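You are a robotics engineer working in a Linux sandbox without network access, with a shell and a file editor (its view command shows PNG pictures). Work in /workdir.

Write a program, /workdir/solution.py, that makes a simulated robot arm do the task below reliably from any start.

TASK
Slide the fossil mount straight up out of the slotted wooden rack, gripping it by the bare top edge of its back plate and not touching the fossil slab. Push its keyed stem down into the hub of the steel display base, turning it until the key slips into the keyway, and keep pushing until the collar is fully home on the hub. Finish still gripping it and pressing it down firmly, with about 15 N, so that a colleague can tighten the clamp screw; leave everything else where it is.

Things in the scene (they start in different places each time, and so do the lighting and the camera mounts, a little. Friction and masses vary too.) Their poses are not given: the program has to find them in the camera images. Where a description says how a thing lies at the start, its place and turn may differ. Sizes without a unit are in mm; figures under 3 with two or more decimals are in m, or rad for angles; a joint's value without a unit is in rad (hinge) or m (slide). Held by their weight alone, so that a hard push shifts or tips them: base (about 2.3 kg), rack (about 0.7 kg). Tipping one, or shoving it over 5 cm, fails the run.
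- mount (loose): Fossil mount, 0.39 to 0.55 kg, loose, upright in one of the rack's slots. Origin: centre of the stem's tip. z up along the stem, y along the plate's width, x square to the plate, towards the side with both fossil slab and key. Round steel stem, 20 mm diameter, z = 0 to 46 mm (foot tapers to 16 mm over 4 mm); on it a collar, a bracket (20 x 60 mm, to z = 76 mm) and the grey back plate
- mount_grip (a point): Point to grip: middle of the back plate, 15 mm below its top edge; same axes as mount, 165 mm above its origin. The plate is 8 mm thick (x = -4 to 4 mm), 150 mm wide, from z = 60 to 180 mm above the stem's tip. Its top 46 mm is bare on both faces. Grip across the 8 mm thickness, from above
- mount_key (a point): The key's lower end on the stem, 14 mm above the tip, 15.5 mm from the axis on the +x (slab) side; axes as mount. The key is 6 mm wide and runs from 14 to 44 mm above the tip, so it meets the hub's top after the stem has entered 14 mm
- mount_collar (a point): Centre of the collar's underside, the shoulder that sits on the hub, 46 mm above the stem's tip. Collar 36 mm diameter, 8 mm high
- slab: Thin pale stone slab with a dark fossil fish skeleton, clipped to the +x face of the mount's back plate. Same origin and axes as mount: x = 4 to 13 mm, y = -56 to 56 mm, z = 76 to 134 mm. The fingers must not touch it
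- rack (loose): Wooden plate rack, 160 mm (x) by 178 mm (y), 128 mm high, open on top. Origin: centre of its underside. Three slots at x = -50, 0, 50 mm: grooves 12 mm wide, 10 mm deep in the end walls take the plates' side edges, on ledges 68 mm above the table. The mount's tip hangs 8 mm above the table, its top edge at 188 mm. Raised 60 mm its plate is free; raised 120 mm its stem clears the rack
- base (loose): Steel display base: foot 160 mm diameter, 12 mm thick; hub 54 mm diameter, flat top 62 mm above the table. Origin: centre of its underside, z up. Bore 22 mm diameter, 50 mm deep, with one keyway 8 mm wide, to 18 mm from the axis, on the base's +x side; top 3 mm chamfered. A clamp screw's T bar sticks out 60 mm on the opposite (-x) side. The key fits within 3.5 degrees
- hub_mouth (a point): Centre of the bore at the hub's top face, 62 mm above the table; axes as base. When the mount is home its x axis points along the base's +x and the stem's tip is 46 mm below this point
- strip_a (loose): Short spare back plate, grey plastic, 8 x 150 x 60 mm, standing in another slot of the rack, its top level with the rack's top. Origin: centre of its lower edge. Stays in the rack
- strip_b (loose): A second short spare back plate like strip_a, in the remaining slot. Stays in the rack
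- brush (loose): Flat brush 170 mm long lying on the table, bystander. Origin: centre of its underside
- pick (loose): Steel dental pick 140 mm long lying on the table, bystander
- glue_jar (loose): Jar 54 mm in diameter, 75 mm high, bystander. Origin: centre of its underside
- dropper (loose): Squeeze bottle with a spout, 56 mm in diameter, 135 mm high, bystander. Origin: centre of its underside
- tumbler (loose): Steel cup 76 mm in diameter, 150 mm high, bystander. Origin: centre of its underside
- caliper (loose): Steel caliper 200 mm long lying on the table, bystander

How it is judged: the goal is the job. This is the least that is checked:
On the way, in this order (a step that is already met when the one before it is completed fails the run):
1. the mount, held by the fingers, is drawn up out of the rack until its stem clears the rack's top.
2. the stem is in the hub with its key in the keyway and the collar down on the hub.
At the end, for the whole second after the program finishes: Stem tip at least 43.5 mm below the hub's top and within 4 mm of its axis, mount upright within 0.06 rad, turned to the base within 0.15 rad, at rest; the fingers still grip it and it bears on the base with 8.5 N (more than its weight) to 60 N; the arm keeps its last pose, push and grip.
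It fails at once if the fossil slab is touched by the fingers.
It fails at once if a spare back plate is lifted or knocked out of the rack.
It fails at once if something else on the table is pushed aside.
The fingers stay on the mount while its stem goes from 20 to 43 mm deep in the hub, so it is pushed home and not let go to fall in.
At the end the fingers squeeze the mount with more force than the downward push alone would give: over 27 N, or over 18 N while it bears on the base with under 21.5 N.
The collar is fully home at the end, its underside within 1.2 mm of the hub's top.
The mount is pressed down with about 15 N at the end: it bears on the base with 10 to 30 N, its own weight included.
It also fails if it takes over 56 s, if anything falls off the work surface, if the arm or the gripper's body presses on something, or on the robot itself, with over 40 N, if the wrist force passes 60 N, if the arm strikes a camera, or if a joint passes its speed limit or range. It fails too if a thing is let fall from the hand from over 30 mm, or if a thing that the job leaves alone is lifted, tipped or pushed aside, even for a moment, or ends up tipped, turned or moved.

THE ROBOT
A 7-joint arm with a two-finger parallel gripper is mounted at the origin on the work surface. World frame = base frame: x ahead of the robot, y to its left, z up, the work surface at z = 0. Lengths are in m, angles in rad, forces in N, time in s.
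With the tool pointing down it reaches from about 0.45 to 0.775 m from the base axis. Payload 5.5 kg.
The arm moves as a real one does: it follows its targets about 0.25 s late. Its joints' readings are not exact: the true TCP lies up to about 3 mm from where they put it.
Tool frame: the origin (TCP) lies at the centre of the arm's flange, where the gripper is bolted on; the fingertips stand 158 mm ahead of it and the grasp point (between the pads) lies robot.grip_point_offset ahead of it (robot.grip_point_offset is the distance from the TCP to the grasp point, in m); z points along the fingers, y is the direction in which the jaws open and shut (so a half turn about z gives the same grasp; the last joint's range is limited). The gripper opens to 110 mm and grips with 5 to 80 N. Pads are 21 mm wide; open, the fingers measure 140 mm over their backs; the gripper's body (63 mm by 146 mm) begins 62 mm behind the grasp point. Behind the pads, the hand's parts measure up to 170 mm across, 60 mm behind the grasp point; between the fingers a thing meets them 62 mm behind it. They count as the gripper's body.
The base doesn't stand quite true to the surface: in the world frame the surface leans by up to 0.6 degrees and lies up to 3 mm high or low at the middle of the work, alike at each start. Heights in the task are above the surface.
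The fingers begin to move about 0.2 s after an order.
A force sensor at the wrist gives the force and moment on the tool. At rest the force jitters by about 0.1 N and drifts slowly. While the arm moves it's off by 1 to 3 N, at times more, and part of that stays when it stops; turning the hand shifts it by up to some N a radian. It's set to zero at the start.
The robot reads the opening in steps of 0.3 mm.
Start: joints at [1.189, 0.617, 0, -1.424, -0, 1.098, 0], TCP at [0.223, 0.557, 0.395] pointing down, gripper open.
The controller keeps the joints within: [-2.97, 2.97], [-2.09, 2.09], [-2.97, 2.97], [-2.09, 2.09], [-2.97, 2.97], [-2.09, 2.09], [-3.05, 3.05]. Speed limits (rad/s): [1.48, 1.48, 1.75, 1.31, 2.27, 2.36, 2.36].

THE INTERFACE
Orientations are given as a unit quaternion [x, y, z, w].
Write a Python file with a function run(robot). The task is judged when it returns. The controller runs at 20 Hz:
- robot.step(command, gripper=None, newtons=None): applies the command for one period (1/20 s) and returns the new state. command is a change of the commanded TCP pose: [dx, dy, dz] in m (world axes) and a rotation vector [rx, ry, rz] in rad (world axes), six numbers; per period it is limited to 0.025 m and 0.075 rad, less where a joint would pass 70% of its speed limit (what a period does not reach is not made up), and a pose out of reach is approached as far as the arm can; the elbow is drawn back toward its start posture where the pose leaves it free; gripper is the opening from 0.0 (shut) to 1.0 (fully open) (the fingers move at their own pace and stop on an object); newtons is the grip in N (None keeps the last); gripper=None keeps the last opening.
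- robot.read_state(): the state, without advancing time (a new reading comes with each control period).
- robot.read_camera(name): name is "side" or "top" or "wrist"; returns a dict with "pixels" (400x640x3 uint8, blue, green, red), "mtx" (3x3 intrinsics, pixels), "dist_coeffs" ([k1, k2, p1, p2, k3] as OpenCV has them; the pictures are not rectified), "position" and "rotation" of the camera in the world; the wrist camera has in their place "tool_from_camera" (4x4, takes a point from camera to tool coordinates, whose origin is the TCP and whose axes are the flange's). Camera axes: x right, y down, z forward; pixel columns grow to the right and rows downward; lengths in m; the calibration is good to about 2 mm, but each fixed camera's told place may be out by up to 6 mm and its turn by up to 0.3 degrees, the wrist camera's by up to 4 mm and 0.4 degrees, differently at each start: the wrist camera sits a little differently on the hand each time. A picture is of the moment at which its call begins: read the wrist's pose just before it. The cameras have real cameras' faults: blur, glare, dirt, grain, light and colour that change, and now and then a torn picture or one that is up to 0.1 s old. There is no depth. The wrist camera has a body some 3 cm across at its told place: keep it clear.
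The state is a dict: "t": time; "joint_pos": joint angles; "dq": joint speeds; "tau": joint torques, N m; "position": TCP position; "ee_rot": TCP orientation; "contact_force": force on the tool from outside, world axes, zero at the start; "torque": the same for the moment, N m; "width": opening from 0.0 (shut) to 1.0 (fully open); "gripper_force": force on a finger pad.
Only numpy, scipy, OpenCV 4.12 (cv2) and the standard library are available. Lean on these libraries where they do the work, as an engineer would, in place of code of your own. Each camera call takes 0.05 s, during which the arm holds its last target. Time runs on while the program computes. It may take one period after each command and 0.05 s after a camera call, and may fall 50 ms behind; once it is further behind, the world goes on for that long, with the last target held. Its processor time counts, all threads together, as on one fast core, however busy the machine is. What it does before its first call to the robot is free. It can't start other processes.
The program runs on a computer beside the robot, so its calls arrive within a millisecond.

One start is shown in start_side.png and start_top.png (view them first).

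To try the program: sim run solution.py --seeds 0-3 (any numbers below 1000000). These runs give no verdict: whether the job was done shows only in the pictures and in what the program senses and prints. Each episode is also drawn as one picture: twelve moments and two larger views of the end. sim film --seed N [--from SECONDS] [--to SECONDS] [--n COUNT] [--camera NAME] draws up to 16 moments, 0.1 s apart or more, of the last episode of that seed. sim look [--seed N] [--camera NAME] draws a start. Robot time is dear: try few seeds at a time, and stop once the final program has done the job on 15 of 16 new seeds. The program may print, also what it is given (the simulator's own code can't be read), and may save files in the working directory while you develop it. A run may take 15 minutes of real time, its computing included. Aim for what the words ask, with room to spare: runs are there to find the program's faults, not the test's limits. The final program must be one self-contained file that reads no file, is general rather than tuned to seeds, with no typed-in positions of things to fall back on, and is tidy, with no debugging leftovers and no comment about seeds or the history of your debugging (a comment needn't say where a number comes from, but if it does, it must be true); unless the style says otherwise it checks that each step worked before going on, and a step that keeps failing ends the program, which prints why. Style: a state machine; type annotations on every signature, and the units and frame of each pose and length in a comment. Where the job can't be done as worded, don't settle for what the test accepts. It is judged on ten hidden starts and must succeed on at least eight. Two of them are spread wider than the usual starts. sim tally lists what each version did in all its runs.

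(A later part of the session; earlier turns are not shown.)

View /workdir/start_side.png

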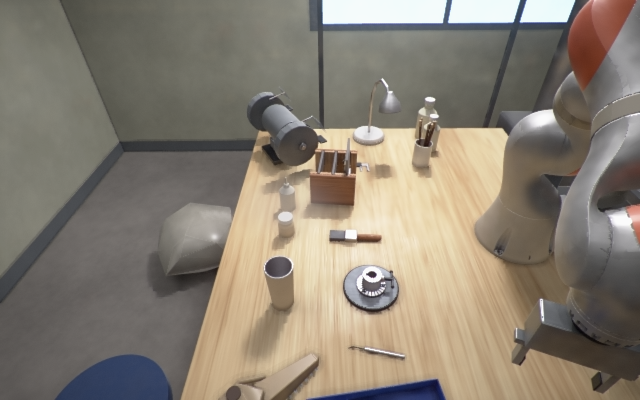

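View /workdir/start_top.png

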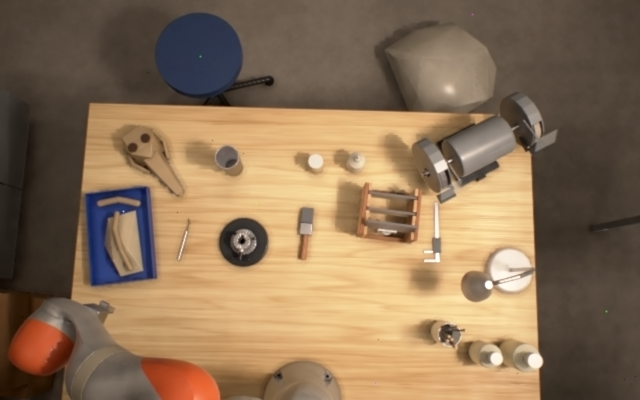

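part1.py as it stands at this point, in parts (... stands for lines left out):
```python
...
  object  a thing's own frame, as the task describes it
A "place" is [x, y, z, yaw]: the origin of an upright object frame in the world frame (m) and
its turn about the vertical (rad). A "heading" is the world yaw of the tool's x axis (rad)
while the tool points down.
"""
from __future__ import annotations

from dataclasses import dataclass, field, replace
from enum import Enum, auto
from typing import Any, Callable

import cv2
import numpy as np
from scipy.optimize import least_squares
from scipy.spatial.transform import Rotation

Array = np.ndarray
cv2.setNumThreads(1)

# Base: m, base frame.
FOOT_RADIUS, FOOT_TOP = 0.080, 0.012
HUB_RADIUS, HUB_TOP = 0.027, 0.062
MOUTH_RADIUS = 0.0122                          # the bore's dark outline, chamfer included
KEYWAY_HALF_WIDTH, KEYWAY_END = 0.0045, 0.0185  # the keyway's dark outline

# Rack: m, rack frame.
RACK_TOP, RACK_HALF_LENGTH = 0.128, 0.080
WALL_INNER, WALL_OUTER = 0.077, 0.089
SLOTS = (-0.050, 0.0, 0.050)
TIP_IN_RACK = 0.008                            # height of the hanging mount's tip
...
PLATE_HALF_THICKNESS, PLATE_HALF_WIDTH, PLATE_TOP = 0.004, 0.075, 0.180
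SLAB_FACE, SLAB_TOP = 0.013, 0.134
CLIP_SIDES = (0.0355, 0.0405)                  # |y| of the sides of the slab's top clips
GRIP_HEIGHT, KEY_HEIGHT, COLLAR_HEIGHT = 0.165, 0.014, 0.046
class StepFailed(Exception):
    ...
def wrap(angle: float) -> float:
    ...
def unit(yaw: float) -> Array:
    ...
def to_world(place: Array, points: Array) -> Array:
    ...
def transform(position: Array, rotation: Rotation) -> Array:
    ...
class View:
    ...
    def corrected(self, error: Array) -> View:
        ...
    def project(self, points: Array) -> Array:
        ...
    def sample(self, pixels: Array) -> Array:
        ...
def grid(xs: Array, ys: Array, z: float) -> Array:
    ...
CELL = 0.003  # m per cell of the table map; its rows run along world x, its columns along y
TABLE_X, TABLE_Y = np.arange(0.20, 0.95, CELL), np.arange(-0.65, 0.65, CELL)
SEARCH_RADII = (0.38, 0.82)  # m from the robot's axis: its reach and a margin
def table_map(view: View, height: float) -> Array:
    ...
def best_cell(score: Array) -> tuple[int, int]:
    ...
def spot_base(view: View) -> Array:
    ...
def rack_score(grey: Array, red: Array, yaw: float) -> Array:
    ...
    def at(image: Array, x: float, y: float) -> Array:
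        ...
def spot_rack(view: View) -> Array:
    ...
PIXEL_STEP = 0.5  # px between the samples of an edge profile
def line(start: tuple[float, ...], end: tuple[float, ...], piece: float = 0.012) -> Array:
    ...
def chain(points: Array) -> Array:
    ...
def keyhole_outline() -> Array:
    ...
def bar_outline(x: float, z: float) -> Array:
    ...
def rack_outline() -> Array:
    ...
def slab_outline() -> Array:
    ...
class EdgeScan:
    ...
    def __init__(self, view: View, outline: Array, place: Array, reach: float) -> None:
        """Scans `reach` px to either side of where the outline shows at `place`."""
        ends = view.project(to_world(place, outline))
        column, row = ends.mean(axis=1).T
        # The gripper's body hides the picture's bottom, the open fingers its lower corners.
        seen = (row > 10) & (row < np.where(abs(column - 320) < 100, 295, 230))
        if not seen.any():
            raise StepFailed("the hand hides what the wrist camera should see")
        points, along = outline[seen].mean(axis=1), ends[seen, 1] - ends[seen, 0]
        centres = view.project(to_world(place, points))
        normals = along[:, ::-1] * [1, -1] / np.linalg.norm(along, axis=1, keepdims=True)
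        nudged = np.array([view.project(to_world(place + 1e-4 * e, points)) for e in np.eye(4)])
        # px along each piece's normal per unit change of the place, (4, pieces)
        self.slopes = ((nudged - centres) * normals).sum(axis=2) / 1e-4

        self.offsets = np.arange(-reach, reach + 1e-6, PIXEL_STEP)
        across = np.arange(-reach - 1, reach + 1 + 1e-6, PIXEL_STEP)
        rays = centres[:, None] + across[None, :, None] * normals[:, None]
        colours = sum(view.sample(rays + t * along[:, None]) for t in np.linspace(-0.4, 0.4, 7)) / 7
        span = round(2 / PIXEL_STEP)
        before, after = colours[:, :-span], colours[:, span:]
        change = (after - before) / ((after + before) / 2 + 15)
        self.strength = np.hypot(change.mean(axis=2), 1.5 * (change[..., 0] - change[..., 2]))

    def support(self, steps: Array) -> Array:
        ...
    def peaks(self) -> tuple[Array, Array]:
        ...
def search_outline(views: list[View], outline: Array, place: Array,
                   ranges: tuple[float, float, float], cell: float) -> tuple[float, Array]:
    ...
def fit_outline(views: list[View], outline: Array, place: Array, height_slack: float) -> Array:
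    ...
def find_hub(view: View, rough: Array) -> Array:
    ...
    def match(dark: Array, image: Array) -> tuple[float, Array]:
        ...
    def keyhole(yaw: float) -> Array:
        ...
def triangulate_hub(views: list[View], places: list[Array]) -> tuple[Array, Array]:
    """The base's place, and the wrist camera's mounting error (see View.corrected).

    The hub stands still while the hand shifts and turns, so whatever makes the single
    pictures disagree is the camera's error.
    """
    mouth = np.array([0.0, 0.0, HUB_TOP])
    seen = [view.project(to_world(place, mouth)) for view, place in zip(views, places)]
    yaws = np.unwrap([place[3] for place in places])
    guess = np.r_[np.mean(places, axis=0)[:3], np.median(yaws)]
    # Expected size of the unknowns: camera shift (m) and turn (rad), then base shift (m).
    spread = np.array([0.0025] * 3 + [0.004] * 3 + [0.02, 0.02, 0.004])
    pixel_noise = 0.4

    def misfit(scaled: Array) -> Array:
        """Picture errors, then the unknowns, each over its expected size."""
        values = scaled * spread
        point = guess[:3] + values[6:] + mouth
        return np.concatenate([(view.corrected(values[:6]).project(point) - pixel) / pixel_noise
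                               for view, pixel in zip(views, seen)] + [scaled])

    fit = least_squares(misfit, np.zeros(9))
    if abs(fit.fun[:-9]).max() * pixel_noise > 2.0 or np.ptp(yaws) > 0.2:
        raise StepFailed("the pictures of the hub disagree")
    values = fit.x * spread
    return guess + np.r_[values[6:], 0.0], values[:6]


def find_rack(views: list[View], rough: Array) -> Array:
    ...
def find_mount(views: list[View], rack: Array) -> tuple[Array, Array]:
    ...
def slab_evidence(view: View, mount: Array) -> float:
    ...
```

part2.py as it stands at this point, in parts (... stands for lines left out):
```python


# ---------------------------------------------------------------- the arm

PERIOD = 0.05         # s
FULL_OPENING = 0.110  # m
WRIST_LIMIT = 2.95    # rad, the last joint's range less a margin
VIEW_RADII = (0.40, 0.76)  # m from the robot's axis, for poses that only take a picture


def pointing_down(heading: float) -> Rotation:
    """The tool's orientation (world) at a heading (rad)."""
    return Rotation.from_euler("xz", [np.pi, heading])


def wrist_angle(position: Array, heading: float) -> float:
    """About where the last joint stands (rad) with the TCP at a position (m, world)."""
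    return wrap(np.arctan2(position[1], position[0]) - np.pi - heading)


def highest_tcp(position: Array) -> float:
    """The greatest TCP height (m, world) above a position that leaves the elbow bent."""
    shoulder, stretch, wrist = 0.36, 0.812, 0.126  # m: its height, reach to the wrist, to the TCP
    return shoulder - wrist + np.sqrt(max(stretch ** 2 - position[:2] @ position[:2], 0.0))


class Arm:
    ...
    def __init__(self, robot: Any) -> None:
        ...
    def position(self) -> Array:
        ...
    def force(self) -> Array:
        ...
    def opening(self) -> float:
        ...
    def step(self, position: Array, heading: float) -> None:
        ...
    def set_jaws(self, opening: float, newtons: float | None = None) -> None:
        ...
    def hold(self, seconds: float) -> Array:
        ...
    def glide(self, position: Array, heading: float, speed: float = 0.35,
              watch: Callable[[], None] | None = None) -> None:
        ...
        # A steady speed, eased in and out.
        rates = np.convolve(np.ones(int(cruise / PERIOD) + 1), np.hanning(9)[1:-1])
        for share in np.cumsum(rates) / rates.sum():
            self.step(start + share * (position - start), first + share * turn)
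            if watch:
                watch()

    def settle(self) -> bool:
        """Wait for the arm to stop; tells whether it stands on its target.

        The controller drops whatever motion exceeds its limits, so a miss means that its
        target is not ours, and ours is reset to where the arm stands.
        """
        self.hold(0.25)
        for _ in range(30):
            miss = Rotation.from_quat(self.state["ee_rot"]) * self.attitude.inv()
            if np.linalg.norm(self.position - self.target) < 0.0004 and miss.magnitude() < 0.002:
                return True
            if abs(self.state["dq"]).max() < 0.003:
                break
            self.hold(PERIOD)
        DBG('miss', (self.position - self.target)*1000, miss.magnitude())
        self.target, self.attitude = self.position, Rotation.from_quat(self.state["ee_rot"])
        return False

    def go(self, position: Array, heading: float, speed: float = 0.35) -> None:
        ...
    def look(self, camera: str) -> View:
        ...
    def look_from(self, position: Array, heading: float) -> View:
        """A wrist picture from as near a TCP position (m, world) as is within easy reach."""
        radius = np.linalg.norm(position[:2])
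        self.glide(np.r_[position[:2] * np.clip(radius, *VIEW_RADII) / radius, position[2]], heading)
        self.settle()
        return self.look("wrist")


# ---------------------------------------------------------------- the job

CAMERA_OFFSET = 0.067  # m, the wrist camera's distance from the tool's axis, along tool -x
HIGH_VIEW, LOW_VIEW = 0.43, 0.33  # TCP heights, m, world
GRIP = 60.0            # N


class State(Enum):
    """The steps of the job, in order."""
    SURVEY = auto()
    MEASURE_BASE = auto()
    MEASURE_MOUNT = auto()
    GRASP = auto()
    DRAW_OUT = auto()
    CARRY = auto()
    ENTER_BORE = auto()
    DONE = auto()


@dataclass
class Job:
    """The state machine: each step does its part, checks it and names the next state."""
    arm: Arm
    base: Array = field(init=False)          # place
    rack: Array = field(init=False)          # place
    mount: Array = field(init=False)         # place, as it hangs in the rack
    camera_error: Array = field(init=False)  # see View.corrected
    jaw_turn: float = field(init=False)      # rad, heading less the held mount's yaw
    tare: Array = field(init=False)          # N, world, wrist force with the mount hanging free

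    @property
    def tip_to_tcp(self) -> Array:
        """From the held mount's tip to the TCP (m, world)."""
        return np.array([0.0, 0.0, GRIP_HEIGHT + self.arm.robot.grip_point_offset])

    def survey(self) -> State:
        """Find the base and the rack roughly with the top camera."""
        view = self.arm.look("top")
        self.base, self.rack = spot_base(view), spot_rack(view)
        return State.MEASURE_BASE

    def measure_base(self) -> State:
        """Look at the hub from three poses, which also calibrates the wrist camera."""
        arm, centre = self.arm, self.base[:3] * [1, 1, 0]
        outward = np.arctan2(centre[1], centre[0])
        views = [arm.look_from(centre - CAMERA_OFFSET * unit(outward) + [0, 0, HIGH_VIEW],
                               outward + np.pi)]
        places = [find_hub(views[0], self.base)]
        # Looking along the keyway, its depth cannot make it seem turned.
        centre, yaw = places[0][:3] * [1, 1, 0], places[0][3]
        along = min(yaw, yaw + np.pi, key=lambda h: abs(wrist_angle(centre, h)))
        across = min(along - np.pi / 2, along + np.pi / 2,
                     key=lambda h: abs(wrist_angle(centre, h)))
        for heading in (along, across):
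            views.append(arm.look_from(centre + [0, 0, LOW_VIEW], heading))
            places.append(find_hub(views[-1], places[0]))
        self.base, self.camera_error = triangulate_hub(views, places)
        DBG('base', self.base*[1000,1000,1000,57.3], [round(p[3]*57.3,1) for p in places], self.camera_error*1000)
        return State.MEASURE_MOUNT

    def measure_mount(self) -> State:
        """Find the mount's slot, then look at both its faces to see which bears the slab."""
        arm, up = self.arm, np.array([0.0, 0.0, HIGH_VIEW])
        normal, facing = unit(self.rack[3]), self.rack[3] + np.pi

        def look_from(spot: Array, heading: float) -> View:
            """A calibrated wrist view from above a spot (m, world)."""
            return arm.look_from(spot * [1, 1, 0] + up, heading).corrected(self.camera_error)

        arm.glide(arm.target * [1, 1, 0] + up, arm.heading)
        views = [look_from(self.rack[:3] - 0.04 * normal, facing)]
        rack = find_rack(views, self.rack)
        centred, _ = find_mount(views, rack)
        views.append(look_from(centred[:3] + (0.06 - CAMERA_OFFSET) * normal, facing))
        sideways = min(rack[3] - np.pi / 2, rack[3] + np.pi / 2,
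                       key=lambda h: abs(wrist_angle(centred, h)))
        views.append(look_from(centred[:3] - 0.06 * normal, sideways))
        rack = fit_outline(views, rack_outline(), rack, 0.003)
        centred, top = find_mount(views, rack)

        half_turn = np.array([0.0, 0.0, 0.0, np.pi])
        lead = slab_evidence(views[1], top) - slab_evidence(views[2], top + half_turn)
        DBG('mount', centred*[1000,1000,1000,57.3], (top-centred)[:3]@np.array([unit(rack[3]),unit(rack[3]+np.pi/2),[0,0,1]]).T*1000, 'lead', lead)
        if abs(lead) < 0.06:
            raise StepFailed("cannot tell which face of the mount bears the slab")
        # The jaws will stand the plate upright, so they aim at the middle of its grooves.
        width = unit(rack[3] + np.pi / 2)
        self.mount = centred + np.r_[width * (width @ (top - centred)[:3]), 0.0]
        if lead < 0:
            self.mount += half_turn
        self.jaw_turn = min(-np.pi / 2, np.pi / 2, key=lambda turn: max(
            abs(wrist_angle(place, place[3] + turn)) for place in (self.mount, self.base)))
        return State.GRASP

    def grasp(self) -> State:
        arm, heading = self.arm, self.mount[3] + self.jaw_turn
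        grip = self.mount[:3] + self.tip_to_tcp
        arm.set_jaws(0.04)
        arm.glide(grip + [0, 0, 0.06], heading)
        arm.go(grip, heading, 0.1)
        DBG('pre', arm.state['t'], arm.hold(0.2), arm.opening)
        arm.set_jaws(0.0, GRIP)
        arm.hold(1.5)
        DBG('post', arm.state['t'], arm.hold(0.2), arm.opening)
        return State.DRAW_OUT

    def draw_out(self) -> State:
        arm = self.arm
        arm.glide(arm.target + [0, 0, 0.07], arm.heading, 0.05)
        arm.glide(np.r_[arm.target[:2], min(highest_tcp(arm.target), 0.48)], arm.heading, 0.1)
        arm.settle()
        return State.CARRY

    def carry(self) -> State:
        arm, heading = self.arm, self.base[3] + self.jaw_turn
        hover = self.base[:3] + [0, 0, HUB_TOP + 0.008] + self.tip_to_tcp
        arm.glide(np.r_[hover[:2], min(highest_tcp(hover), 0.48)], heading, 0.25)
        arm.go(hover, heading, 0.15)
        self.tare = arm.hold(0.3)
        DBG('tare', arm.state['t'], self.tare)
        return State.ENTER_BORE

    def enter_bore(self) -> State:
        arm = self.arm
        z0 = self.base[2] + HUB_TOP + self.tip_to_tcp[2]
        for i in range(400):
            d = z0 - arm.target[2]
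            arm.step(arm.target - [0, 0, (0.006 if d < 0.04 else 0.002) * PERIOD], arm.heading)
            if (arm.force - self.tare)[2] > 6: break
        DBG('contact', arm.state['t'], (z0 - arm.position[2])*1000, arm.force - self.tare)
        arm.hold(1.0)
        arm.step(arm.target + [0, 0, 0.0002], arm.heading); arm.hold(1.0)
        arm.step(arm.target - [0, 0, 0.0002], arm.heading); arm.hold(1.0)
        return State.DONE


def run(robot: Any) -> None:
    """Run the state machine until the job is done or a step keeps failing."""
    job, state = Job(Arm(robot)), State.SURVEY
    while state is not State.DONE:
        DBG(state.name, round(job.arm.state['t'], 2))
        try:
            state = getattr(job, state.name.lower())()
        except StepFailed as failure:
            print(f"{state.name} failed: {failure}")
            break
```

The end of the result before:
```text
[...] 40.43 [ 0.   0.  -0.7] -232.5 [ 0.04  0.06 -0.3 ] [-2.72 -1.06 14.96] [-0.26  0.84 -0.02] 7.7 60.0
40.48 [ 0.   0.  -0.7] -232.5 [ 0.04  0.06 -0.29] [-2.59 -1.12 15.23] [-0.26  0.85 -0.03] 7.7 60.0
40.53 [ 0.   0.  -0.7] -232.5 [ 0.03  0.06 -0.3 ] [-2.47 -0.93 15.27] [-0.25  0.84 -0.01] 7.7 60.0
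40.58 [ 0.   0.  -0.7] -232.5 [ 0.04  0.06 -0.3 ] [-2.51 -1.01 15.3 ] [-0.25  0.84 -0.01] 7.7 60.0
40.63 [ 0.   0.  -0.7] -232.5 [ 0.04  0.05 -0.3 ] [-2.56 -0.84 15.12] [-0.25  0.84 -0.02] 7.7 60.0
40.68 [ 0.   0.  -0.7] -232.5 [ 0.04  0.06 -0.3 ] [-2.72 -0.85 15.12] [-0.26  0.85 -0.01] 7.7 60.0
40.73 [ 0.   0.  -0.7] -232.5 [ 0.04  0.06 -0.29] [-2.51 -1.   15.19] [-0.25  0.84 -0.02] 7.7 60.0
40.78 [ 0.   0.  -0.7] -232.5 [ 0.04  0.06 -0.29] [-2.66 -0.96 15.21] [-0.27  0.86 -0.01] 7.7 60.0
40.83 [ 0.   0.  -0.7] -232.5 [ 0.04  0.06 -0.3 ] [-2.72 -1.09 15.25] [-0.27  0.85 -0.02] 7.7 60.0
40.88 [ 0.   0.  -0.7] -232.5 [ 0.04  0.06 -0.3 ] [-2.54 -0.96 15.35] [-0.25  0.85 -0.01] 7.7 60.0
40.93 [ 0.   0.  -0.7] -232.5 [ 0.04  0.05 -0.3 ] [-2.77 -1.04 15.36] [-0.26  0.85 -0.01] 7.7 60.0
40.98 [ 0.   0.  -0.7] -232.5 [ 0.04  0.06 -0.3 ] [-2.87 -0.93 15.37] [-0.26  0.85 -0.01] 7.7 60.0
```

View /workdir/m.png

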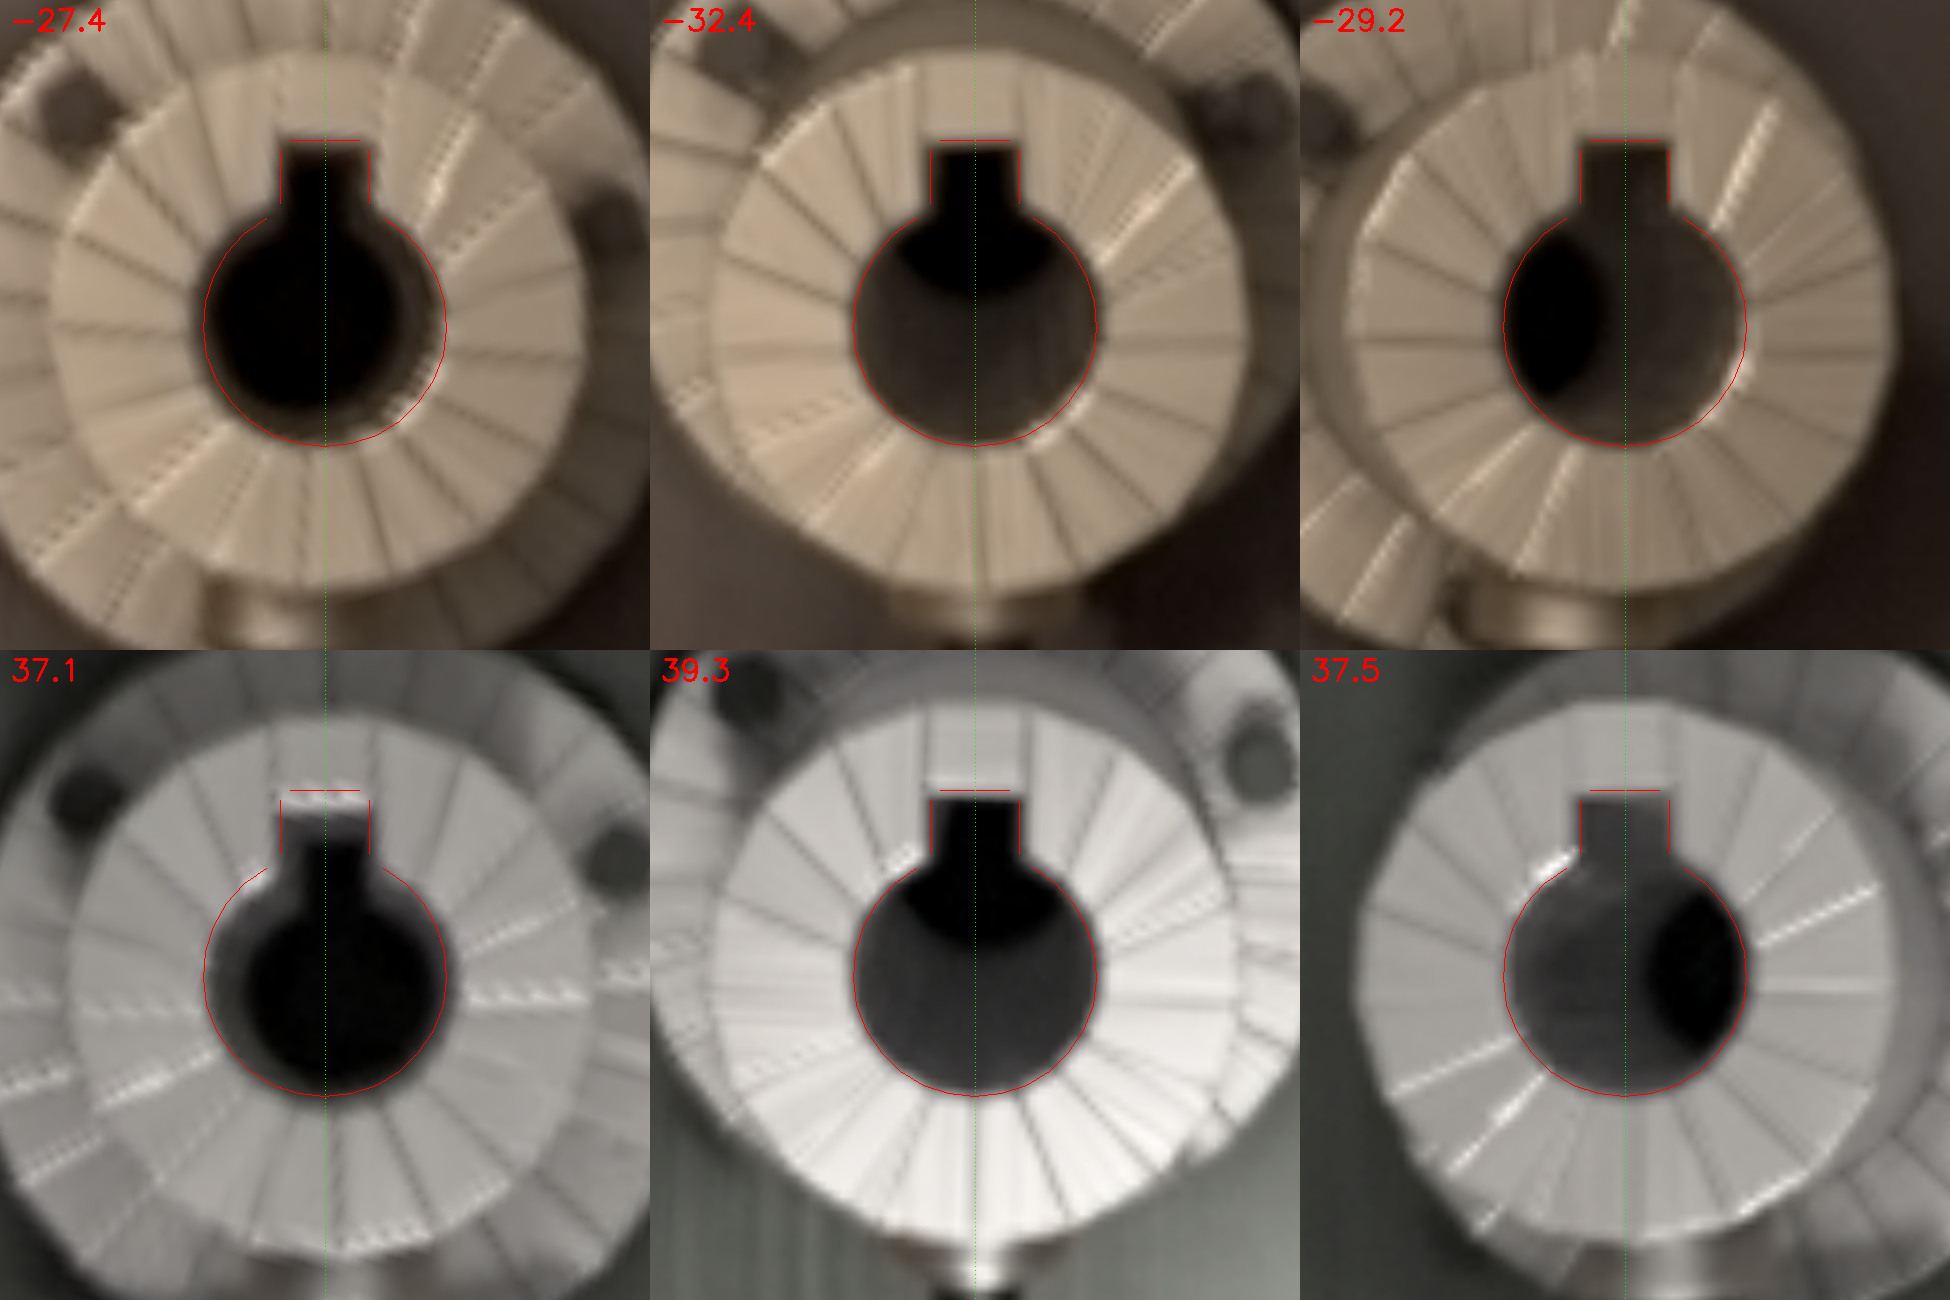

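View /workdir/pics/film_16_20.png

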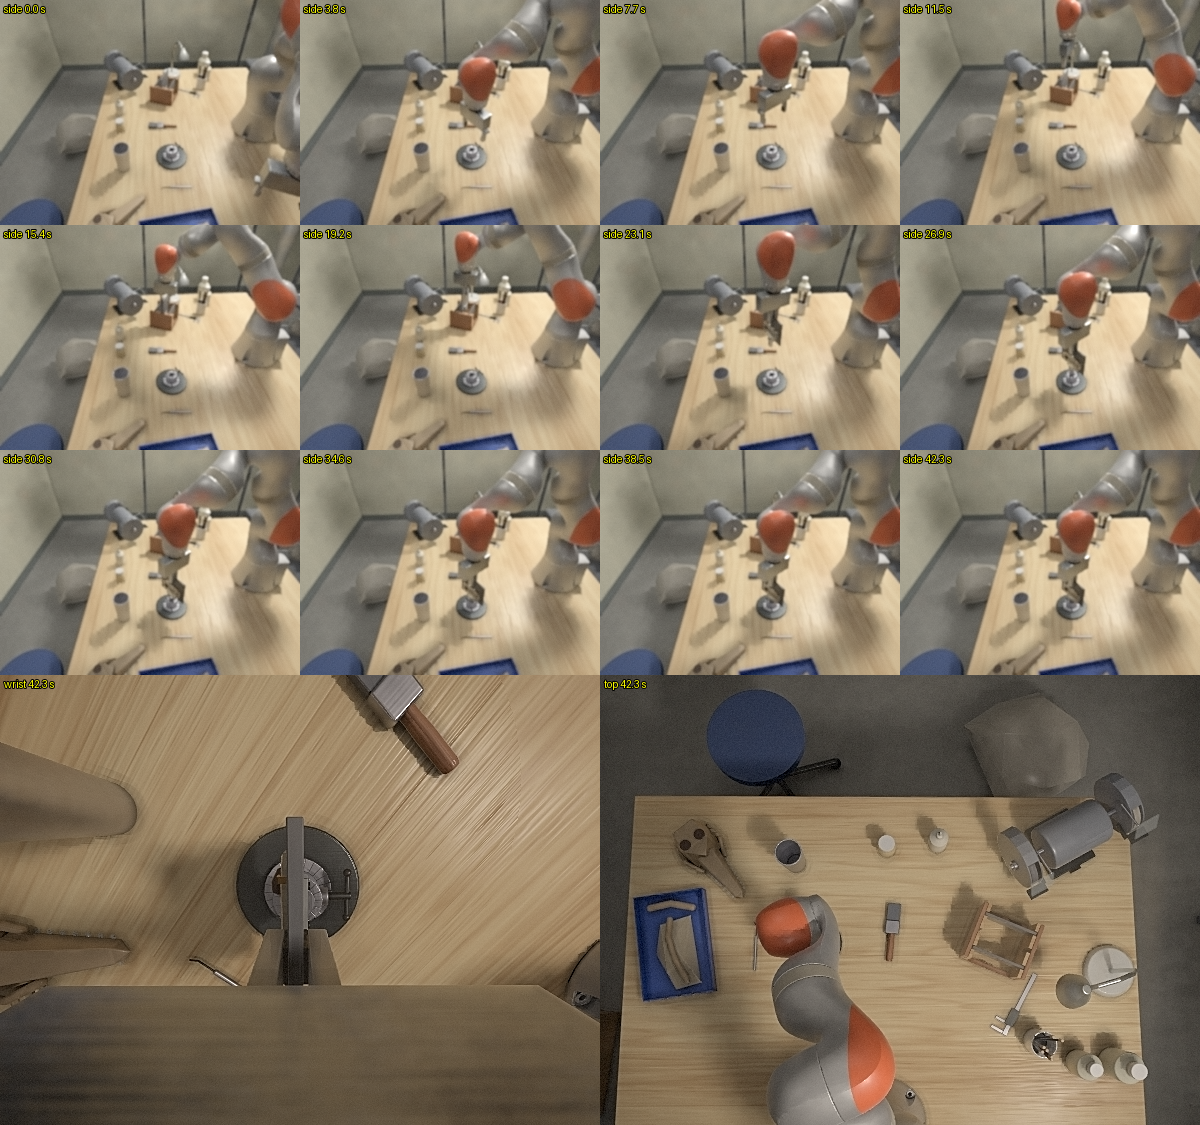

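```bash
cd /workdir; python3 - <<'E'
s=open('part1.py').read()
s=s.replace('''        before, after = colours[:, :-span], colours[:, span:]
        change = (after - before) / ((after + before) / 2 + 15)
''','''        level = cv2.blur(colours, (8 * span + 1, 1), borderType=cv2.BORDER_REPLICATE) + 15
        change = (colours[:, span:] - colours[:, :-span]) / level[:, span // 2:-span // 2]
''')
open('part1.py','w').write(s)
E
cat > t2.py <<'E'
import pickle,glob,time
src=open('part1.py').read()
def DBG(*a): pass
np=__import__('numpy');np.set_printoptions(precision=2,suppress=True,linewidth=150)
for mr,ke,kw in((.0122,.0185,.0045),(.0126,.0182,.0048),(.013,.0182,.005)):
    exec(src);MOUTH_RADIUS,KEYWAY_END,KEYWAY_HALF_WIDTH=mr,ke,kw
    def wv(st,c): return View(c['pixels'].astype('f4'),c['mtx'],c['dist_coeffs'],transform(st['position'],Rotation.from_quat(st['ee_rot']))@c['tool_from_camera'])
    print(mr)
    for f in sorted(glob.glob('d/[wr]_*.pkl')):
        o=pickle.load(open(f,'rb'))
        if 'w_' in f: V=[wv(st,c) for _,st,c in o['v'][:4]];b=np.r_[o['b'],0,0]
        else: V=[View(p.astype('f4'),*r) for p,*r in o[1]];b=spot_base(V[0]);V=V[1:4]
        P=[find_hub(v,b) for v in V];B,e=triangulate_hub(V,P)
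        res=np.array([v.corrected(e).project(to_world(B,np.array([0,0,HUB_TOP])))-v.project(to_world(p,np.array([0,0,HUB_TOP]))) for v,p in zip(V,P)])
        off=np.array([EdgeScan(v,keyhole_outline(),p,3).peaks()[0] for v,p in zip(V,P)])
        print(B[:3]*1000,np.degrees([p[3] for p in P]),round(abs(res).max(),2),np.median(off[:,:24]).round(2),np.median(off[:,24:28]).round(2),np.median(off[:,29:32]).round(2),np.median(off[:,-4:]).round(2))
E
python3 t2.py
```

```text
0.0122
[ 459.48 -108.47    2.52] [-31.11 -31.49 -30.44] 0.13 -0.17 -0.16 0.33 -0.15
[505.64 198.98   2.22] [39.01 39.32 38.22] 0.26 -0.05 -0.42 0.69 -0.45
[502.56 141.64   1.38] [-39.25 -39.05 -40.48 -39.6 ] 0.18 -0.01 -0.29 0.02 -0.32
[436.96 -28.73   0.71] [-29.32 -29.53 -29.77 -30.44] 0.19 -0.06 -0.36 0.3 -0.33
[559.9  312.66  -0.35] [-30.27 -29.99 -31.25 -31.77] 0.25 -0.09 -0.31 0.38 -0.34
[ 593.34 -312.42    1.32] [28.68 28.56 27.93 27.2 ] 0.12 -0.16 -0.1 0.1 -0.19
[566.6  191.24   1.08] [17.95 17.97 18.09 16.2 ] 0.08 -0.11 -0.27 0.49 -0.27
[ 683.55 -153.39    0.19] [-12.09 -12.29 -12.2  -12.36] 0.11 -0.31 -0.37 0.11 -0.37
0.0126
[ 459.55 -108.66    2.55] [-30.74 -30.95 -30.05] 0.12 0.23 0.19 0.45 0.21
[505.77 199.05   2.02] [39.19 39.4  38.49] 0.23 0.38 -0.09 0.67 -0.12
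[502.75 141.49   1.25] [-38.84 -39.04 -40.24 -39.84] 0.2 0.45 0.06 0.11 0.05
[437.14 -28.85   0.79] [-29.25 -29.42 -29.73 -30.51] 0.19 0.35 0.01 0.24 0.04
[560.08 312.63  -0.39] [-30.3  -30.36 -31.22 -32.17] 0.22 0.36 0.06 0.32 0.05
[ 593.54 -312.3     1.3 ] [28.79 28.7  27.58 27.18] 0.11 0.31 0.27 0.09 0.25
[566.75 191.29   0.97] [17.94 17.88 17.89 16.3 ] 0.1 0.36 0.11 0.43 0.09
[ 683.84 -153.35    0.22] [-12.31 -12.44 -12.58 -13.  ] 0.13 0.04 0.05 0.22 0.04
0.013
[ 459.66 -108.69    2.56] [-30.87 -30.76 -30.26] 0.12 0.68 0.44 0.34 0.42
[505.93 199.15   2.05] [38.91 39.48 38.12] 0.22 0.82 0.22 0.75 0.16
[502.87 141.33   1.32] [-38.65 -38.65 -40.02 -40.05] 0.23 0.83 0.4 0.28 0.32
[437.3  -28.95   0.96] [-29.27 -29.21 -29.66 -30.72] 0.21 0.87 0.39 0.45 0.43
[560.17 312.44  -0.47] [-29.74 -29.76 -31.06 -31.67] 0.25 0.82 0.31 0.42 0.31
[ 593.7  -312.2     1.37] [28.54 28.52 27.61 27.  ] 0.12 0.78 0.43 0.36 0.49
[566.93 191.35   1.08] [18.18 18.41 17.81 16.  ] 0.1 0.87 0.34 0.55 0.41
[ 683.98 -153.41    0.11] [-12.12 -12.06 -12.77 -12.71] 0.11 0.5 0.29 0.43 0.35
```

```bash
cd /workdir; python3 - <<'E'
s=open('part1.py').read()
s=s.replace('MOUTH_RADIUS = 0.0122 ','MOUTH_RADIUS = 0.0123 ').replace('0.0045, 0.0185','0.0047, 0.0182')
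s=s.replace('np.median(yaws)]','yaws.mean()]').replace('np.ptp(yaws) > 0.2','np.ptp(yaws) > 0.15')
open('part1.py','w').write(s)

s=open('part2.py').read()
def rep(a,b,new):
    global s
    i=s.index(a); j=s.index(b,i) if b else len(s)
    s=s[:i]+new+s[j:]
rep('PERIOD =','def pointing_down','''PERIOD = 0.05              # s
FULL_OPENING = 0.110       # m
VIEW_RADII = (0.40, 0.76)  # m from the robot's axis, for poses that only take a picture
SHOULDER_HEIGHT, ARM_LENGTH, WRIST_LENGTH = 0.36, 0.82, 0.126  # m; shoulder to wrist, wrist to TCP
JOINT_RATES = np.array([0.85, 0.70, 1.30])  # rad/s planned for the first joint, elbow, last joint


''')
rep('def highest_tcp','class Arm','''def elbow_angle(position: Array) -> float:
    """About how far the elbow is bent (rad) with the TCP at a position (m, world)."""
    span = np.linalg.norm(position + [0.0, 0.0, WRIST_LENGTH - SHOULDER_HEIGHT])
    return 2 * np.arccos(min(span / ARM_LENGTH, 0.995))


def highest_tcp(position: Array) -> float:
    """The greatest TCP height (m, world) above a position that leaves the elbow bent."""
    rise = np.sqrt(max((0.99 * ARM_LENGTH) ** 2 - position[:2] @ position[:2], 0.0))
    return SHOULDER_HEIGHT + rise - WRIST_LENGTH


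''')
rep('    def glide','    def settle','''    def glide(self, position: Array, heading: float, speed: float = 0.4,
              watch: Callable[[], None] | None = None) -> None:
        """Lead the target to a position (m, world) and heading (rad) at up to a speed (m/s).

        The path swings around the robot's axis, so it stays within reach, and the wrist turns
        the way that keeps it within its range. `watch` runs every period.
        """
        start, end = (np.array([np.arctan2(p[1], p[0]), np.hypot(p[0], p[1]), p[2], wrist_angle(p, h)])
                      for p, h in ((self.target, self.heading), (position, heading)))

        def pose(share: float) -> tuple[Array, float]:
            """Position and heading at a share of the way."""
            bearing, radius, height, wrist = start + share * (end - start)
            return radius * unit(bearing) + [0.0, 0.0, height], bearing - np.pi - wrist

        shares = np.linspace(0.0, 1.0, 21)
        path = np.array([pose(share)[0] for share in shares])
        joints = np.outer(shares, (end - start)[[0, 0, 3]])
        joints[:, 1] = [elbow_angle(point) for point in path]
        legs = np.maximum(np.linalg.norm(np.diff(path, axis=0), axis=1) / speed,
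                          (abs(np.diff(joints, axis=0)) / JOINT_RATES).max(axis=1))
        times = np.r_[0.0, np.cumsum(legs + 1e-6)]
        # A steady pace, eased in and out.
        pace = np.convolve(np.ones(int(times[-1] / PERIOD) + 1), np.hanning(9)[1:-1])
        for share in np.interp(np.cumsum(pace) / pace.sum() * times[-1], times, shares):
            self.step(*pose(share))
            if watch:
                watch()

''')
rep('    def go(','    def look(','''    def go(self, position: Array, heading: float, speed: float = 0.4,
           watch: Callable[[], None] | None = None) -> None:
        """Glide to a TCP position (m, world) and heading (rad) and come to rest there."""
        for _ in range(3):
            self.glide(position, heading, speed, watch)
            if self.settle():
                return
            speed = min(speed, 0.04)
        raise StepFailed(f"the arm does not reach {np.round(position, 3)}")

    def stop(self) -> None:
        """Take back the travel that the arm has not made yet."""
        self.step(self.position, self.heading)

''')
rep('# ---------------------------------------------------------------- the job',None,'''# ---------------------------------------------------------------- the job

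UP = np.array([0.0, 0.0, 1.0])
LEVEL = np.array([1.0, 1.0, 0.0])  # multiplies a vector to drop its z
CAMERA_OFFSET = 0.067              # m, the wrist camera from the tool's axis, along tool -x
HIGH_VIEW, LOW_VIEW = 0.43, 0.33   # m, world, TCP heights for taking pictures
CARRY_HEIGHT = 0.18                # m, world, the stem's tip above the tallest bystander
APPROACH_OPENING = 0.040           # m
GRIP = 60.0                        # N
MOUNT_WEIGHT = 4.6                 # N, the middle of its range
PRESS = 15.0                       # N, the hand's final push, on top of the mount's weight
CONTACT = 5.0                      # N of bearing force that count as being stopped
PRESS_GAIN = 7e-5                  # m/s per N; stable on about 26 N/mm with the arm's lag
DEPTH_DOUBT = 0.005                # m, how far out the stem's reckoned depth may be
TRIES = 3                          # of each step
TIME_LIMIT = 54.0                  # s


class State(Enum):
    """The steps of the job, in order."""
    SURVEY = auto()
    MEASURE_BASE = auto()
    MEASURE_MOUNT = auto()
    GRASP = auto()
    DRAW_OUT = auto()
    CARRY = auto()
    ENTER_BORE = auto()
    ENTER_KEYWAY = auto()
    PUSH_HOME = auto()
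    PRESS = auto()
    DONE = auto()


def beyond(value: Array, band: float) -> Array:
    """What is left of a value outside a dead band."""
    return value - np.clip(value, -band, band)


@dataclass
class Job:
    """The state machine: each step does its part, checks it and names the next state."""
    arm: Arm
    failures: Counter[State] = field(default_factory=Counter)
    base: Array = field(init=False)          # place
    rack: Array = field(init=False)          # place
    mount: Array = field(init=False)         # place, as it hangs in the rack
    camera_error: Array = field(init=False)  # see View.corrected
    jaw_turn: float = field(init=False)      # rad, the heading less the held mount's yaw
    tare: Array = field(init=False)          # N, world, wrist force when nothing else is touched
    twist_tare: float = field(init=False)    # N m, the same for the moment about world z

    # ---- what the steps sense and share

    @property
    def tip_to_tcp(self) -> Array:
        """From the held mount's tip to the TCP (m, world)."""
        return (GRIP_HEIGHT + self.arm.robot.grip_point_offset) * UP

    @property
    def depth(self) -> float:
        """How far the held mount's tip is below the hub's top (m)."""
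        return self.base[2] + HUB_TOP - (self.arm.position - self.tip_to_tcp)[2]

    @property
    def load(self) -> Array:
        """The contact force (N, world); over the hub, z is what the mount bears on it with."""
        return self.arm.force - self.tare

    def take_tare(self) -> None:
        """Note the wrist's readings at rest, clear of contact."""
        self.tare = self.arm.hold(0.2)
        self.twist_tare = self.arm.state["torque"][2]

    def check_grip(self) -> None:
        """Fail unless the pads squeeze something as thick as the plate."""
        if (abs(self.arm.opening - 2 * PLATE_HALF_THICKNESS) > 0.0015
                or self.arm.state["gripper_force"] < 0.7 * GRIP):
            raise StepFailed("the fingers do not hold the plate")

    def above(self, place: Array) -> Array:
        """The TCP position (m, world) at which the mount is carried over a place."""
        height = min(CARRY_HEIGHT + self.tip_to_tcp[2], highest_tcp(place))
        return place[:3] * LEVEL + height * UP

    def comply(self, sink: float, spin: float = 0.0) -> None:
        """One period of sinking (m/s) and turning (rad/s) while yielding to side forces."""
        if self.arm.state["t"] > TIME_LIMIT:
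            self.arm.stop()
            raise StepFailed("time is up")
        drift = np.clip(4e-4 * beyond(self.load * LEVEL, 1.0), -0.003, 0.003)
        self.arm.step(self.arm.target + (drift - sink * UP) * PERIOD,
                      self.arm.heading + spin * PERIOD)

    def sink_to(self, depth: float, speed: float) -> bool:
        """Lower the stem to a depth (m) at a speed (m/s); False if something stops it first."""
        while self.depth < depth:
            if self.load[2] > CONTACT:
                DBG('blocked', round(self.arm.state['t'], 2), round(self.depth*1000, 1), self.load)
                self.arm.stop()
                self.arm.hold(0.25)
                return False
            twist = beyond(self.arm.state["torque"][2] - self.twist_tare, 0.04)
            ease = np.clip(1.3 - np.linalg.norm(self.load[:2]) / 4, 0.2, 1.0)
            self.comply(speed * ease, np.clip(0.5 * twist, -0.06, 0.06))
        return True

    def nudge_to(self, depth: float, speed: float) -> bool:
        """As sink_to, but carries on for as long as each push gains depth, as on a chamfer."""
        reached = -np.inf
        while not self.sink_to(depth, speed):
            if self.depth < reached + 0.0003:
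                return False
            reached, speed = self.depth, min(speed, 0.003)
        return True

    def turn_until_free(self, heading: float) -> bool:
        """Turn to a heading (rad), pressing lightly; True as soon as the key drops in."""
        start = self.depth
        while abs(left := wrap(heading - self.arm.heading)) > 0.005:
            if self.depth > start + 0.0007:
                return True
            resting = self.load[2] > 2.0
            self.comply(PRESS_GAIN * (CONTACT - self.load[2]) if resting else 0.0015,
                        np.copysign(0.14, left) if resting else 0.0)
        return False

    # ---- the steps

    def survey(self) -> State:
        """Find the base and the rack roughly with the top camera."""
        view = self.arm.look("top")
        self.base, self.rack = spot_base(view), spot_rack(view)
        return State.MEASURE_BASE

    def measure_base(self) -> State:
        """Look at the hub from three poses, which also calibrates the wrist camera."""
        arm, centre = self.arm, self.base[:3] * LEVEL
        outward = np.arctan2(centre[1], centre[0])
        # A new try looks from a little aside, past glare or dirt.
        aside = (0.0, 0.012, -0.012)[self.failures[State.MEASURE_BASE]] * unit(outward + 1.0)
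        views = [arm.look_from(centre + aside - CAMERA_OFFSET * unit(outward) + HIGH_VIEW * UP,
                               outward + np.pi)]
        places = [find_hub(views[0], self.base)]
        centre, yaw = places[0][:3] * LEVEL, places[0][3]
        along = min(yaw, yaw + np.pi, key=lambda h: abs(wrist_angle(centre, h)))
        across = min(yaw - np.pi / 2, yaw + np.pi / 2, key=lambda h: abs(wrist_angle(centre, h)))
        for heading in (along, across):
            views.append(arm.look_from(centre + aside + LOW_VIEW * UP, heading))
            places.append(find_hub(views[-1], places[0]))
        self.base, self.camera_error = triangulate_hub(views, places)
        DBG('base', self.base*[1000,1000,1000,57.3], np.degrees([p[3] for p in places]), self.camera_error*1000)
        arm.glide(arm.target * LEVEL + HIGH_VIEW * UP, arm.heading)
        return State.MEASURE_MOUNT

    def measure_mount(self) -> State:
        """Find the mount's slot, then look at both its faces to see which bears the slab."""
        normal, facing = unit(self.rack[3]), self.rack[3] + np.pi
        aside = (0.0, 0.015, -0.015)[self.failures[State.MEASURE_MOUNT]] * unit(self.rack[3] + 1.0)

        def look_from(place: Array, offset: float, heading: float) -> View:
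            """A calibrated wrist view, the TCP offset (m) from a place along the rack's x."""
            position = place[:3] * LEVEL + offset * normal + aside + HIGH_VIEW * UP
            return self.arm.look_from(position, heading).corrected(self.camera_error)

        views = [look_from(self.rack, -0.04, facing)]
        rack = find_rack(views, self.rack)
        centred, _ = find_mount(views, rack)
        sideways = min(rack[3] - np.pi / 2, rack[3] + np.pi / 2,
                       key=lambda h: abs(wrist_angle(centred, h)))
        views.append(look_from(centred, 0.06 - CAMERA_OFFSET, facing))
        views.append(look_from(centred, -0.06, sideways))
        rack = fit_outline(views, rack_outline(), rack, 0.003)
        centred, top = find_mount(views, rack)

        half_turn = np.array([0.0, 0.0, 0.0, np.pi])
        lead = slab_evidence(views[1], centred) - slab_evidence(views[2], centred + half_turn)
        DBG('mount', centred*[1000,1000,1000,57.3], (top-centred)[:3]@np.array([unit(rack[3]),unit(rack[3]+np.pi/2),[0,0,1]]).T*1000, 'lead', round(lead,2))
        if abs(lead) < 0.06:
            raise StepFailed("cannot tell which face of the mount bears the slab")
        # The jaws will stand the plate upright, so they aim at the middle of its grooves.
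        width = unit(rack[3] + np.pi / 2)
        self.mount = centred + np.r_[width * (width @ (top - centred)[:3]), 0.0]
        if lead < 0:
            self.mount += half_turn
        self.jaw_turn = min(-np.pi / 2, np.pi / 2, key=lambda turn: max(
            abs(wrist_angle(place, place[3] + turn)) for place in (self.mount, self.base)))
        return State.GRASP

    def grasp(self) -> State:
        """Straddle the plate's bare top edge and close on it gently."""
        arm, heading = self.arm, self.mount[3] + self.jaw_turn
        grip = self.mount[:3] + self.tip_to_tcp

        def watch() -> None:
            """Fail if a finger lands on something."""
            if self.load[2] > 8.0:
                arm.stop()
                raise StepFailed("a finger landed on something")

        arm.set_jaws(APPROACH_OPENING, GRIP)
        arm.go(grip + 0.04 * UP, heading)
        self.take_tare()
        try:
            arm.go(grip, heading, 0.05, watch)
            for opening in np.linspace(0.022, 0.0, 14):
                arm.set_jaws(opening)
            arm.hold(0.4)
            DBG('grip', self.load, arm.opening, arm.state['gripper_force'])
            self.check_grip()
        except StepFailed:
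            arm.set_jaws(APPROACH_OPENING)
            arm.hold(0.5)
            arm.glide(arm.target * LEVEL + HIGH_VIEW * UP, arm.heading, 0.1)
            arm.set_jaws(FULL_OPENING)
            raise
        return State.DRAW_OUT

    def draw_out(self) -> State:
        """Slide the mount straight up, yielding to the grooves, until its stem is clear."""
        arm = self.arm
        seated, highest = self.mount[2] + self.tip_to_tcp[2], self.above(self.mount)[2]
        if highest < seated + RACK_TOP - TIP_IN_RACK + 0.005:
            raise StepFailed("the rack is too far away to lift the mount clear of it")

        def watch() -> None:
            """Fail, and take the pull off, before the rack would be lifted too."""
            if self.load[2] < -(MOUNT_WEIGHT + 4.5):
                arm.step(np.r_[arm.target[:2], max(arm.position[2] - 0.002, seated)], arm.heading)
                arm.hold(0.4)
                raise StepFailed("the mount sticks in the rack")

        for _ in range(6):
            self.comply(0.0)
        speed = 0.0
        while arm.target[2] < seated + 0.065:
            speed = min(speed + 0.1 * PERIOD, 0.04)
            self.comply(-speed)
            watch()
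        arm.go(arm.target * LEVEL + highest * UP, arm.heading, 0.1)
        self.check_grip()
        weight = (self.tare - arm.hold(0.1))[2]
        DBG('weight', round(weight, 2), (arm.target - self.mount[:3])[:2]*1000)
        if not 1.5 < weight < 9.0:
            raise StepFailed(f"the hand carries {weight:.1f} N, which is not the mount alone")
        return State.CARRY

    def carry(self) -> State:
        """Bring the stem over the bore, its key in line with the keyway."""
        arm, heading = self.arm, self.base[3] + self.jaw_turn
        arm.glide(self.above(self.base), heading, 0.3)
        arm.hold(0.2)
        arm.go(self.base[:3] + (HUB_TOP + 0.007) * UP + self.tip_to_tcp, heading, 0.15)
        self.check_grip()
        self.take_tare()
        return State.ENTER_BORE

    def enter_bore(self) -> State:
        """Lower the tip into the bore; if it lands on the hub's face, try spots around."""
        arm = self.arm
        around = [0.005 * unit(angle) for angle in np.radians([0, 60, 120, 180, 240, 300])]
        for offset in around:
            if self.nudge_to(KEY_HEIGHT - DEPTH_DOUBT, 0.005):
                return State.ENTER_KEYWAY
            clear = arm.position[2] + max(self.depth, 0.0) + 0.002
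            arm.step(arm.target * LEVEL + clear * UP, arm.heading)
            arm.hold(0.2)
            arm.step((self.base[:3] + offset) * LEVEL + clear * UP, arm.heading)
            arm.hold(0.3)
        raise StepFailed("the stem does not find the bore")

    def enter_keyway(self) -> State:
        """Push on; while the key rests on the hub, turn it to and fro until it slips in."""
        aligned = self.base[3] + self.jaw_turn
        turns = [0.14, -0.14, 0.30, -0.30]  # rad
        while not self.nudge_to(KEY_HEIGHT + DEPTH_DOUBT + 0.002, 0.005):
            while turns and not self.turn_until_free(aligned + turns[0]):
                turns.pop(0)
            DBG('turned', round(self.arm.state['t'], 2), np.degrees(wrap(self.arm.heading - aligned)), turns)
            if not turns:
                raise StepFailed("the key does not find the keyway")
        return State.PUSH_HOME

    def push_home(self) -> State:
        """Push on until the collar lands on the hub."""
        self.nudge_to(COLLAR_HEIGHT - DEPTH_DOUBT, 0.009)
        if self.sink_to(COLLAR_HEIGHT + DEPTH_DOUBT + 0.002, 0.0025):
            self.arm.stop()
            raise StepFailed("the collar meets no hub")
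        if self.depth < COLLAR_HEIGHT - DEPTH_DOUBT:
            raise StepFailed("the stem jams short of home")
        return State.PRESS

    def press(self) -> State:
        """Build up the final push and see that it stays when the arm holds still."""
        wanted, steady = PRESS + MOUNT_WEIGHT, 0
        while steady < 8:
            error = wanted - self.load[2]
            steady = steady + 1 if abs(error) < 1.0 else 0
            self.comply(PRESS_GAIN * error)
            if self.depth > COLLAR_HEIGHT + DEPTH_DOUBT + 0.003:
                self.arm.stop()
                raise StepFailed("the plate slips in the fingers")
        bearing = (self.arm.hold(0.6) - self.tare)[2]
        self.check_grip()
        if abs(bearing - wanted) > 2.5:
            raise StepFailed(f"the push does not stay: the mount bears with {bearing:.1f} N")
        DBG(self.load, self.arm.state['torque'], (self.arm.position-self.base[:3])[:2]*1000, np.degrees(wrap(self.arm.heading-self.base[3]-self.jaw_turn)))
        print(f"Done: the stem is {1000 * self.depth:.1f} mm deep and the mount bears on the "
              f"base with {bearing:.1f} N, its weight included.")
        return State.DONE


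def run(robot: Any) -> None:
    """Run the state machine until the job is done or a step keeps failing."""
    job, state = Job(Arm(robot)), State.SURVEY
    steps = {State.SURVEY: job.survey, State.MEASURE_BASE: job.measure_base,
             State.MEASURE_MOUNT: job.measure_mount, State.GRASP: job.grasp,
             State.DRAW_OUT: job.draw_out, State.CARRY: job.carry,
             State.ENTER_BORE: job.enter_bore, State.ENTER_KEYWAY: job.enter_keyway,
             State.PUSH_HOME: job.push_home, State.PRESS: job.press}
    while state is not State.DONE:
        DBG(state.name, round(job.arm.state['t'], 2))
        try:
            state = steps[state]()
        except StepFailed as failure:
            job.failures[state] += 1
            print(f"{state.name} failed: {failure}.")
            if job.failures[state] >= TRIES or job.arm.state["t"] > TIME_LIMIT:
                print("Giving up.")
                return
            if state is State.GRASP:
                state = State.MEASURE_MOUNT
''')
open('part2.py','w').write(s)
s=open('part1.py').read()
s=s.replace('from dataclasses','from collections import Counter\nfrom dataclasses')
open('part1.py','w').write(s)
E
cat part1.py part2.py dbg.py > dev.py; sim run dev.py --seeds 22-25
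```

```text
seed 22: ran (39.89 s, 0.54 s of it while the program computed)
  peaks (forces smoothed over 0.04 s; joint_speed as a share of its limit): {'wrist_N': 14.69, 'joint_speed': 0.51}
  printed:
    SURVEY 0.0
    MEASURE_BASE 0.0
    hub 0.87
    hub 0.84
    hub 0.86
    base [486.04 207.44   1.94  27.18] [27.11 27.47 26.96] [-0.5   0.12  0.82 -0.85  0.86  1.45]
    MEASURE_MOUNT 7.19
    rack 0.51
    slots [-0.47  0.28 -0.2 ]
    slots [-0.33  0.27 -0.3 ]
    mount [ 672.42 -113.96    8.71    8.83] [4.02 1.41 1.55] lead 0.35
    GRASP 12.89
    grip [ 0.04 -0.2   0.47] 0.007748778280542986 59.99351441860199
    DRAW_OUT 17.04
    weight 4.88 [0. 0.]
    CARRY 21.24
    ENTER_BORE 24.74
    ENTER_KEYWAY 28.19
    PUSH_HOME 30.99
    blocked 36.34 50.0 [-1.17  0.28  6.48]
    PRESS 36.64
    [-1.01 -0.92 19.08] [-0.17  0.36 -0.01] [-0.45  0.73] 5.088887490341627e-14
    Done: the stem is 50.1 mm deep and the mount bears on the base with 19.1 N, its weight included.
    d/r_1799215857383.pkl
seed 23: ran (27.7 s, 0.3 s of it while the program computed)
  peaks (forces smoothed over 0.04 s; joint_speed as a share of its limit): {'wrist_N': 2.76, 'joint_speed': 0.53}
  printed:
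    SURVEY 0.0
    MEASURE_BASE 0.0
    hub 0.89
    hub 0.85
    hub 0.83
    base [ 568.13 -195.9     4.73  -22.66] [-23.21 -22.2  -22.56] [-0.29 -1.15  1.61 -0.77 -0.48 -0.36]
    MEASURE_MOUNT 7.97
    rack 0.55
    slots [-0.47 -0.29  0.13]
    MEASURE_MOUNT failed: the hand hides what the wrist camera should see.
    MEASURE_MOUNT 14.35
    rack 0.57
    slots [-0.51 -0.35  0.02]
    MEASURE_MOUNT failed: the hand hides what the wrist camera should see.
    MEASURE_MOUNT 20.35
    rack 0.51
    slots [-0.42 -0.23  0.17]
    MEASURE_MOUNT failed: the hand hides what the wrist camera should see.
    Giving up.
    d/r_1799215849721.pkl
seed 24: ran (40.57 s, 0.42 s of it while the program computed)
  peaks (forces smoothed over 0.04 s; joint_speed as a share of its limit): {'wrist_N': 15.8, 'joint_speed': 0.54}
  printed:
    SURVEY 0.0
    MEASURE_BASE 0.0
    hub 0.89
    hub 0.83
    hub 0.85
    base [453.43 230.14   0.65 -32.94] [-33.42 -33.29 -32.12] [ 2.87  3.42  1.18 -3.32  3.51  2.2 ]
    MEASURE_MOUNT 7.47
    rack 0.44
    slots [ 0.26 -0.16 -0.22]
    slots [ 0.29 -0.41 -0.33]
    mount [ 452.42 -102.21    8.02   22.87] [3.98 0.97 0.83] lead 0.27
    GRASP 12.57
    grip [-0.14  0.5   0.25] 0.007748778280542986 59.99952971935272
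    DRAW_OUT 18.82
    weight 4.45 [0. 0.]
    CARRY 22.92
    ENTER_BORE 26.47
    ENTER_KEYWAY 29.92
    PUSH_HOME 32.42
    blocked 37.07 48.4 [-0.39  0.18  8.28]
    PRESS 37.37
    [-1.37 -0.9  19.2 ] [-0.22  0.22 -0.01] [-0.12  0.41] 0.0
    Done: the stem is 48.5 mm deep and the mount bears on the base with 19.2 N, its weight included.
    d/r_1799215857567.pkl
seed 25: ran (28.22 s, 0.53 s of it while the program computed)
  peaks (forces smoothed over 0.04 s; joint_speed as a share of its limit): {'wrist_N': 2.77, 'joint_speed': 0.52}
  printed:
    SURVEY 0.0
    MEASURE_BASE 0.0
    hub 0.88
    hub 0.83
    hub 0.85
    base [ 409.89 -314.82    4.9    23.15] [23.64 24.1  21.7 ] [ 2.2  -0.71  1.79 -1.    3.71  2.79]
    MEASURE_MOUNT 8.96
    rack 0.52
    slots [-0.41 -0.19  0.17]
    MEASURE_MOUNT failed: the hand hides what the wrist camera should see.
    MEASURE_MOUNT 14.72
    rack 0.53
    slots [-0.41 -0.2   0.15]
    MEASURE_MOUNT failed: the hand hides what the wrist camera should see.
    MEASURE_MOUNT 20.77
    rack 0.51
    slots [-0.25 -0.17  0.26]
    MEASURE_MOUNT failed: the hand hides what the wrist camera should see.
    Giving up.
    d/r_1799215850488.pkl
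seed 22 drawn, picture: /workdir/pics/film_20_22.png
seed 23 drawn, picture: /workdir/pics/film_20_23.png
seed 24 drawn, picture: /workdir/pics/film_20_24.png
seed 25 drawn, picture: /workdir/pics/film_20_25.png
4 run
```

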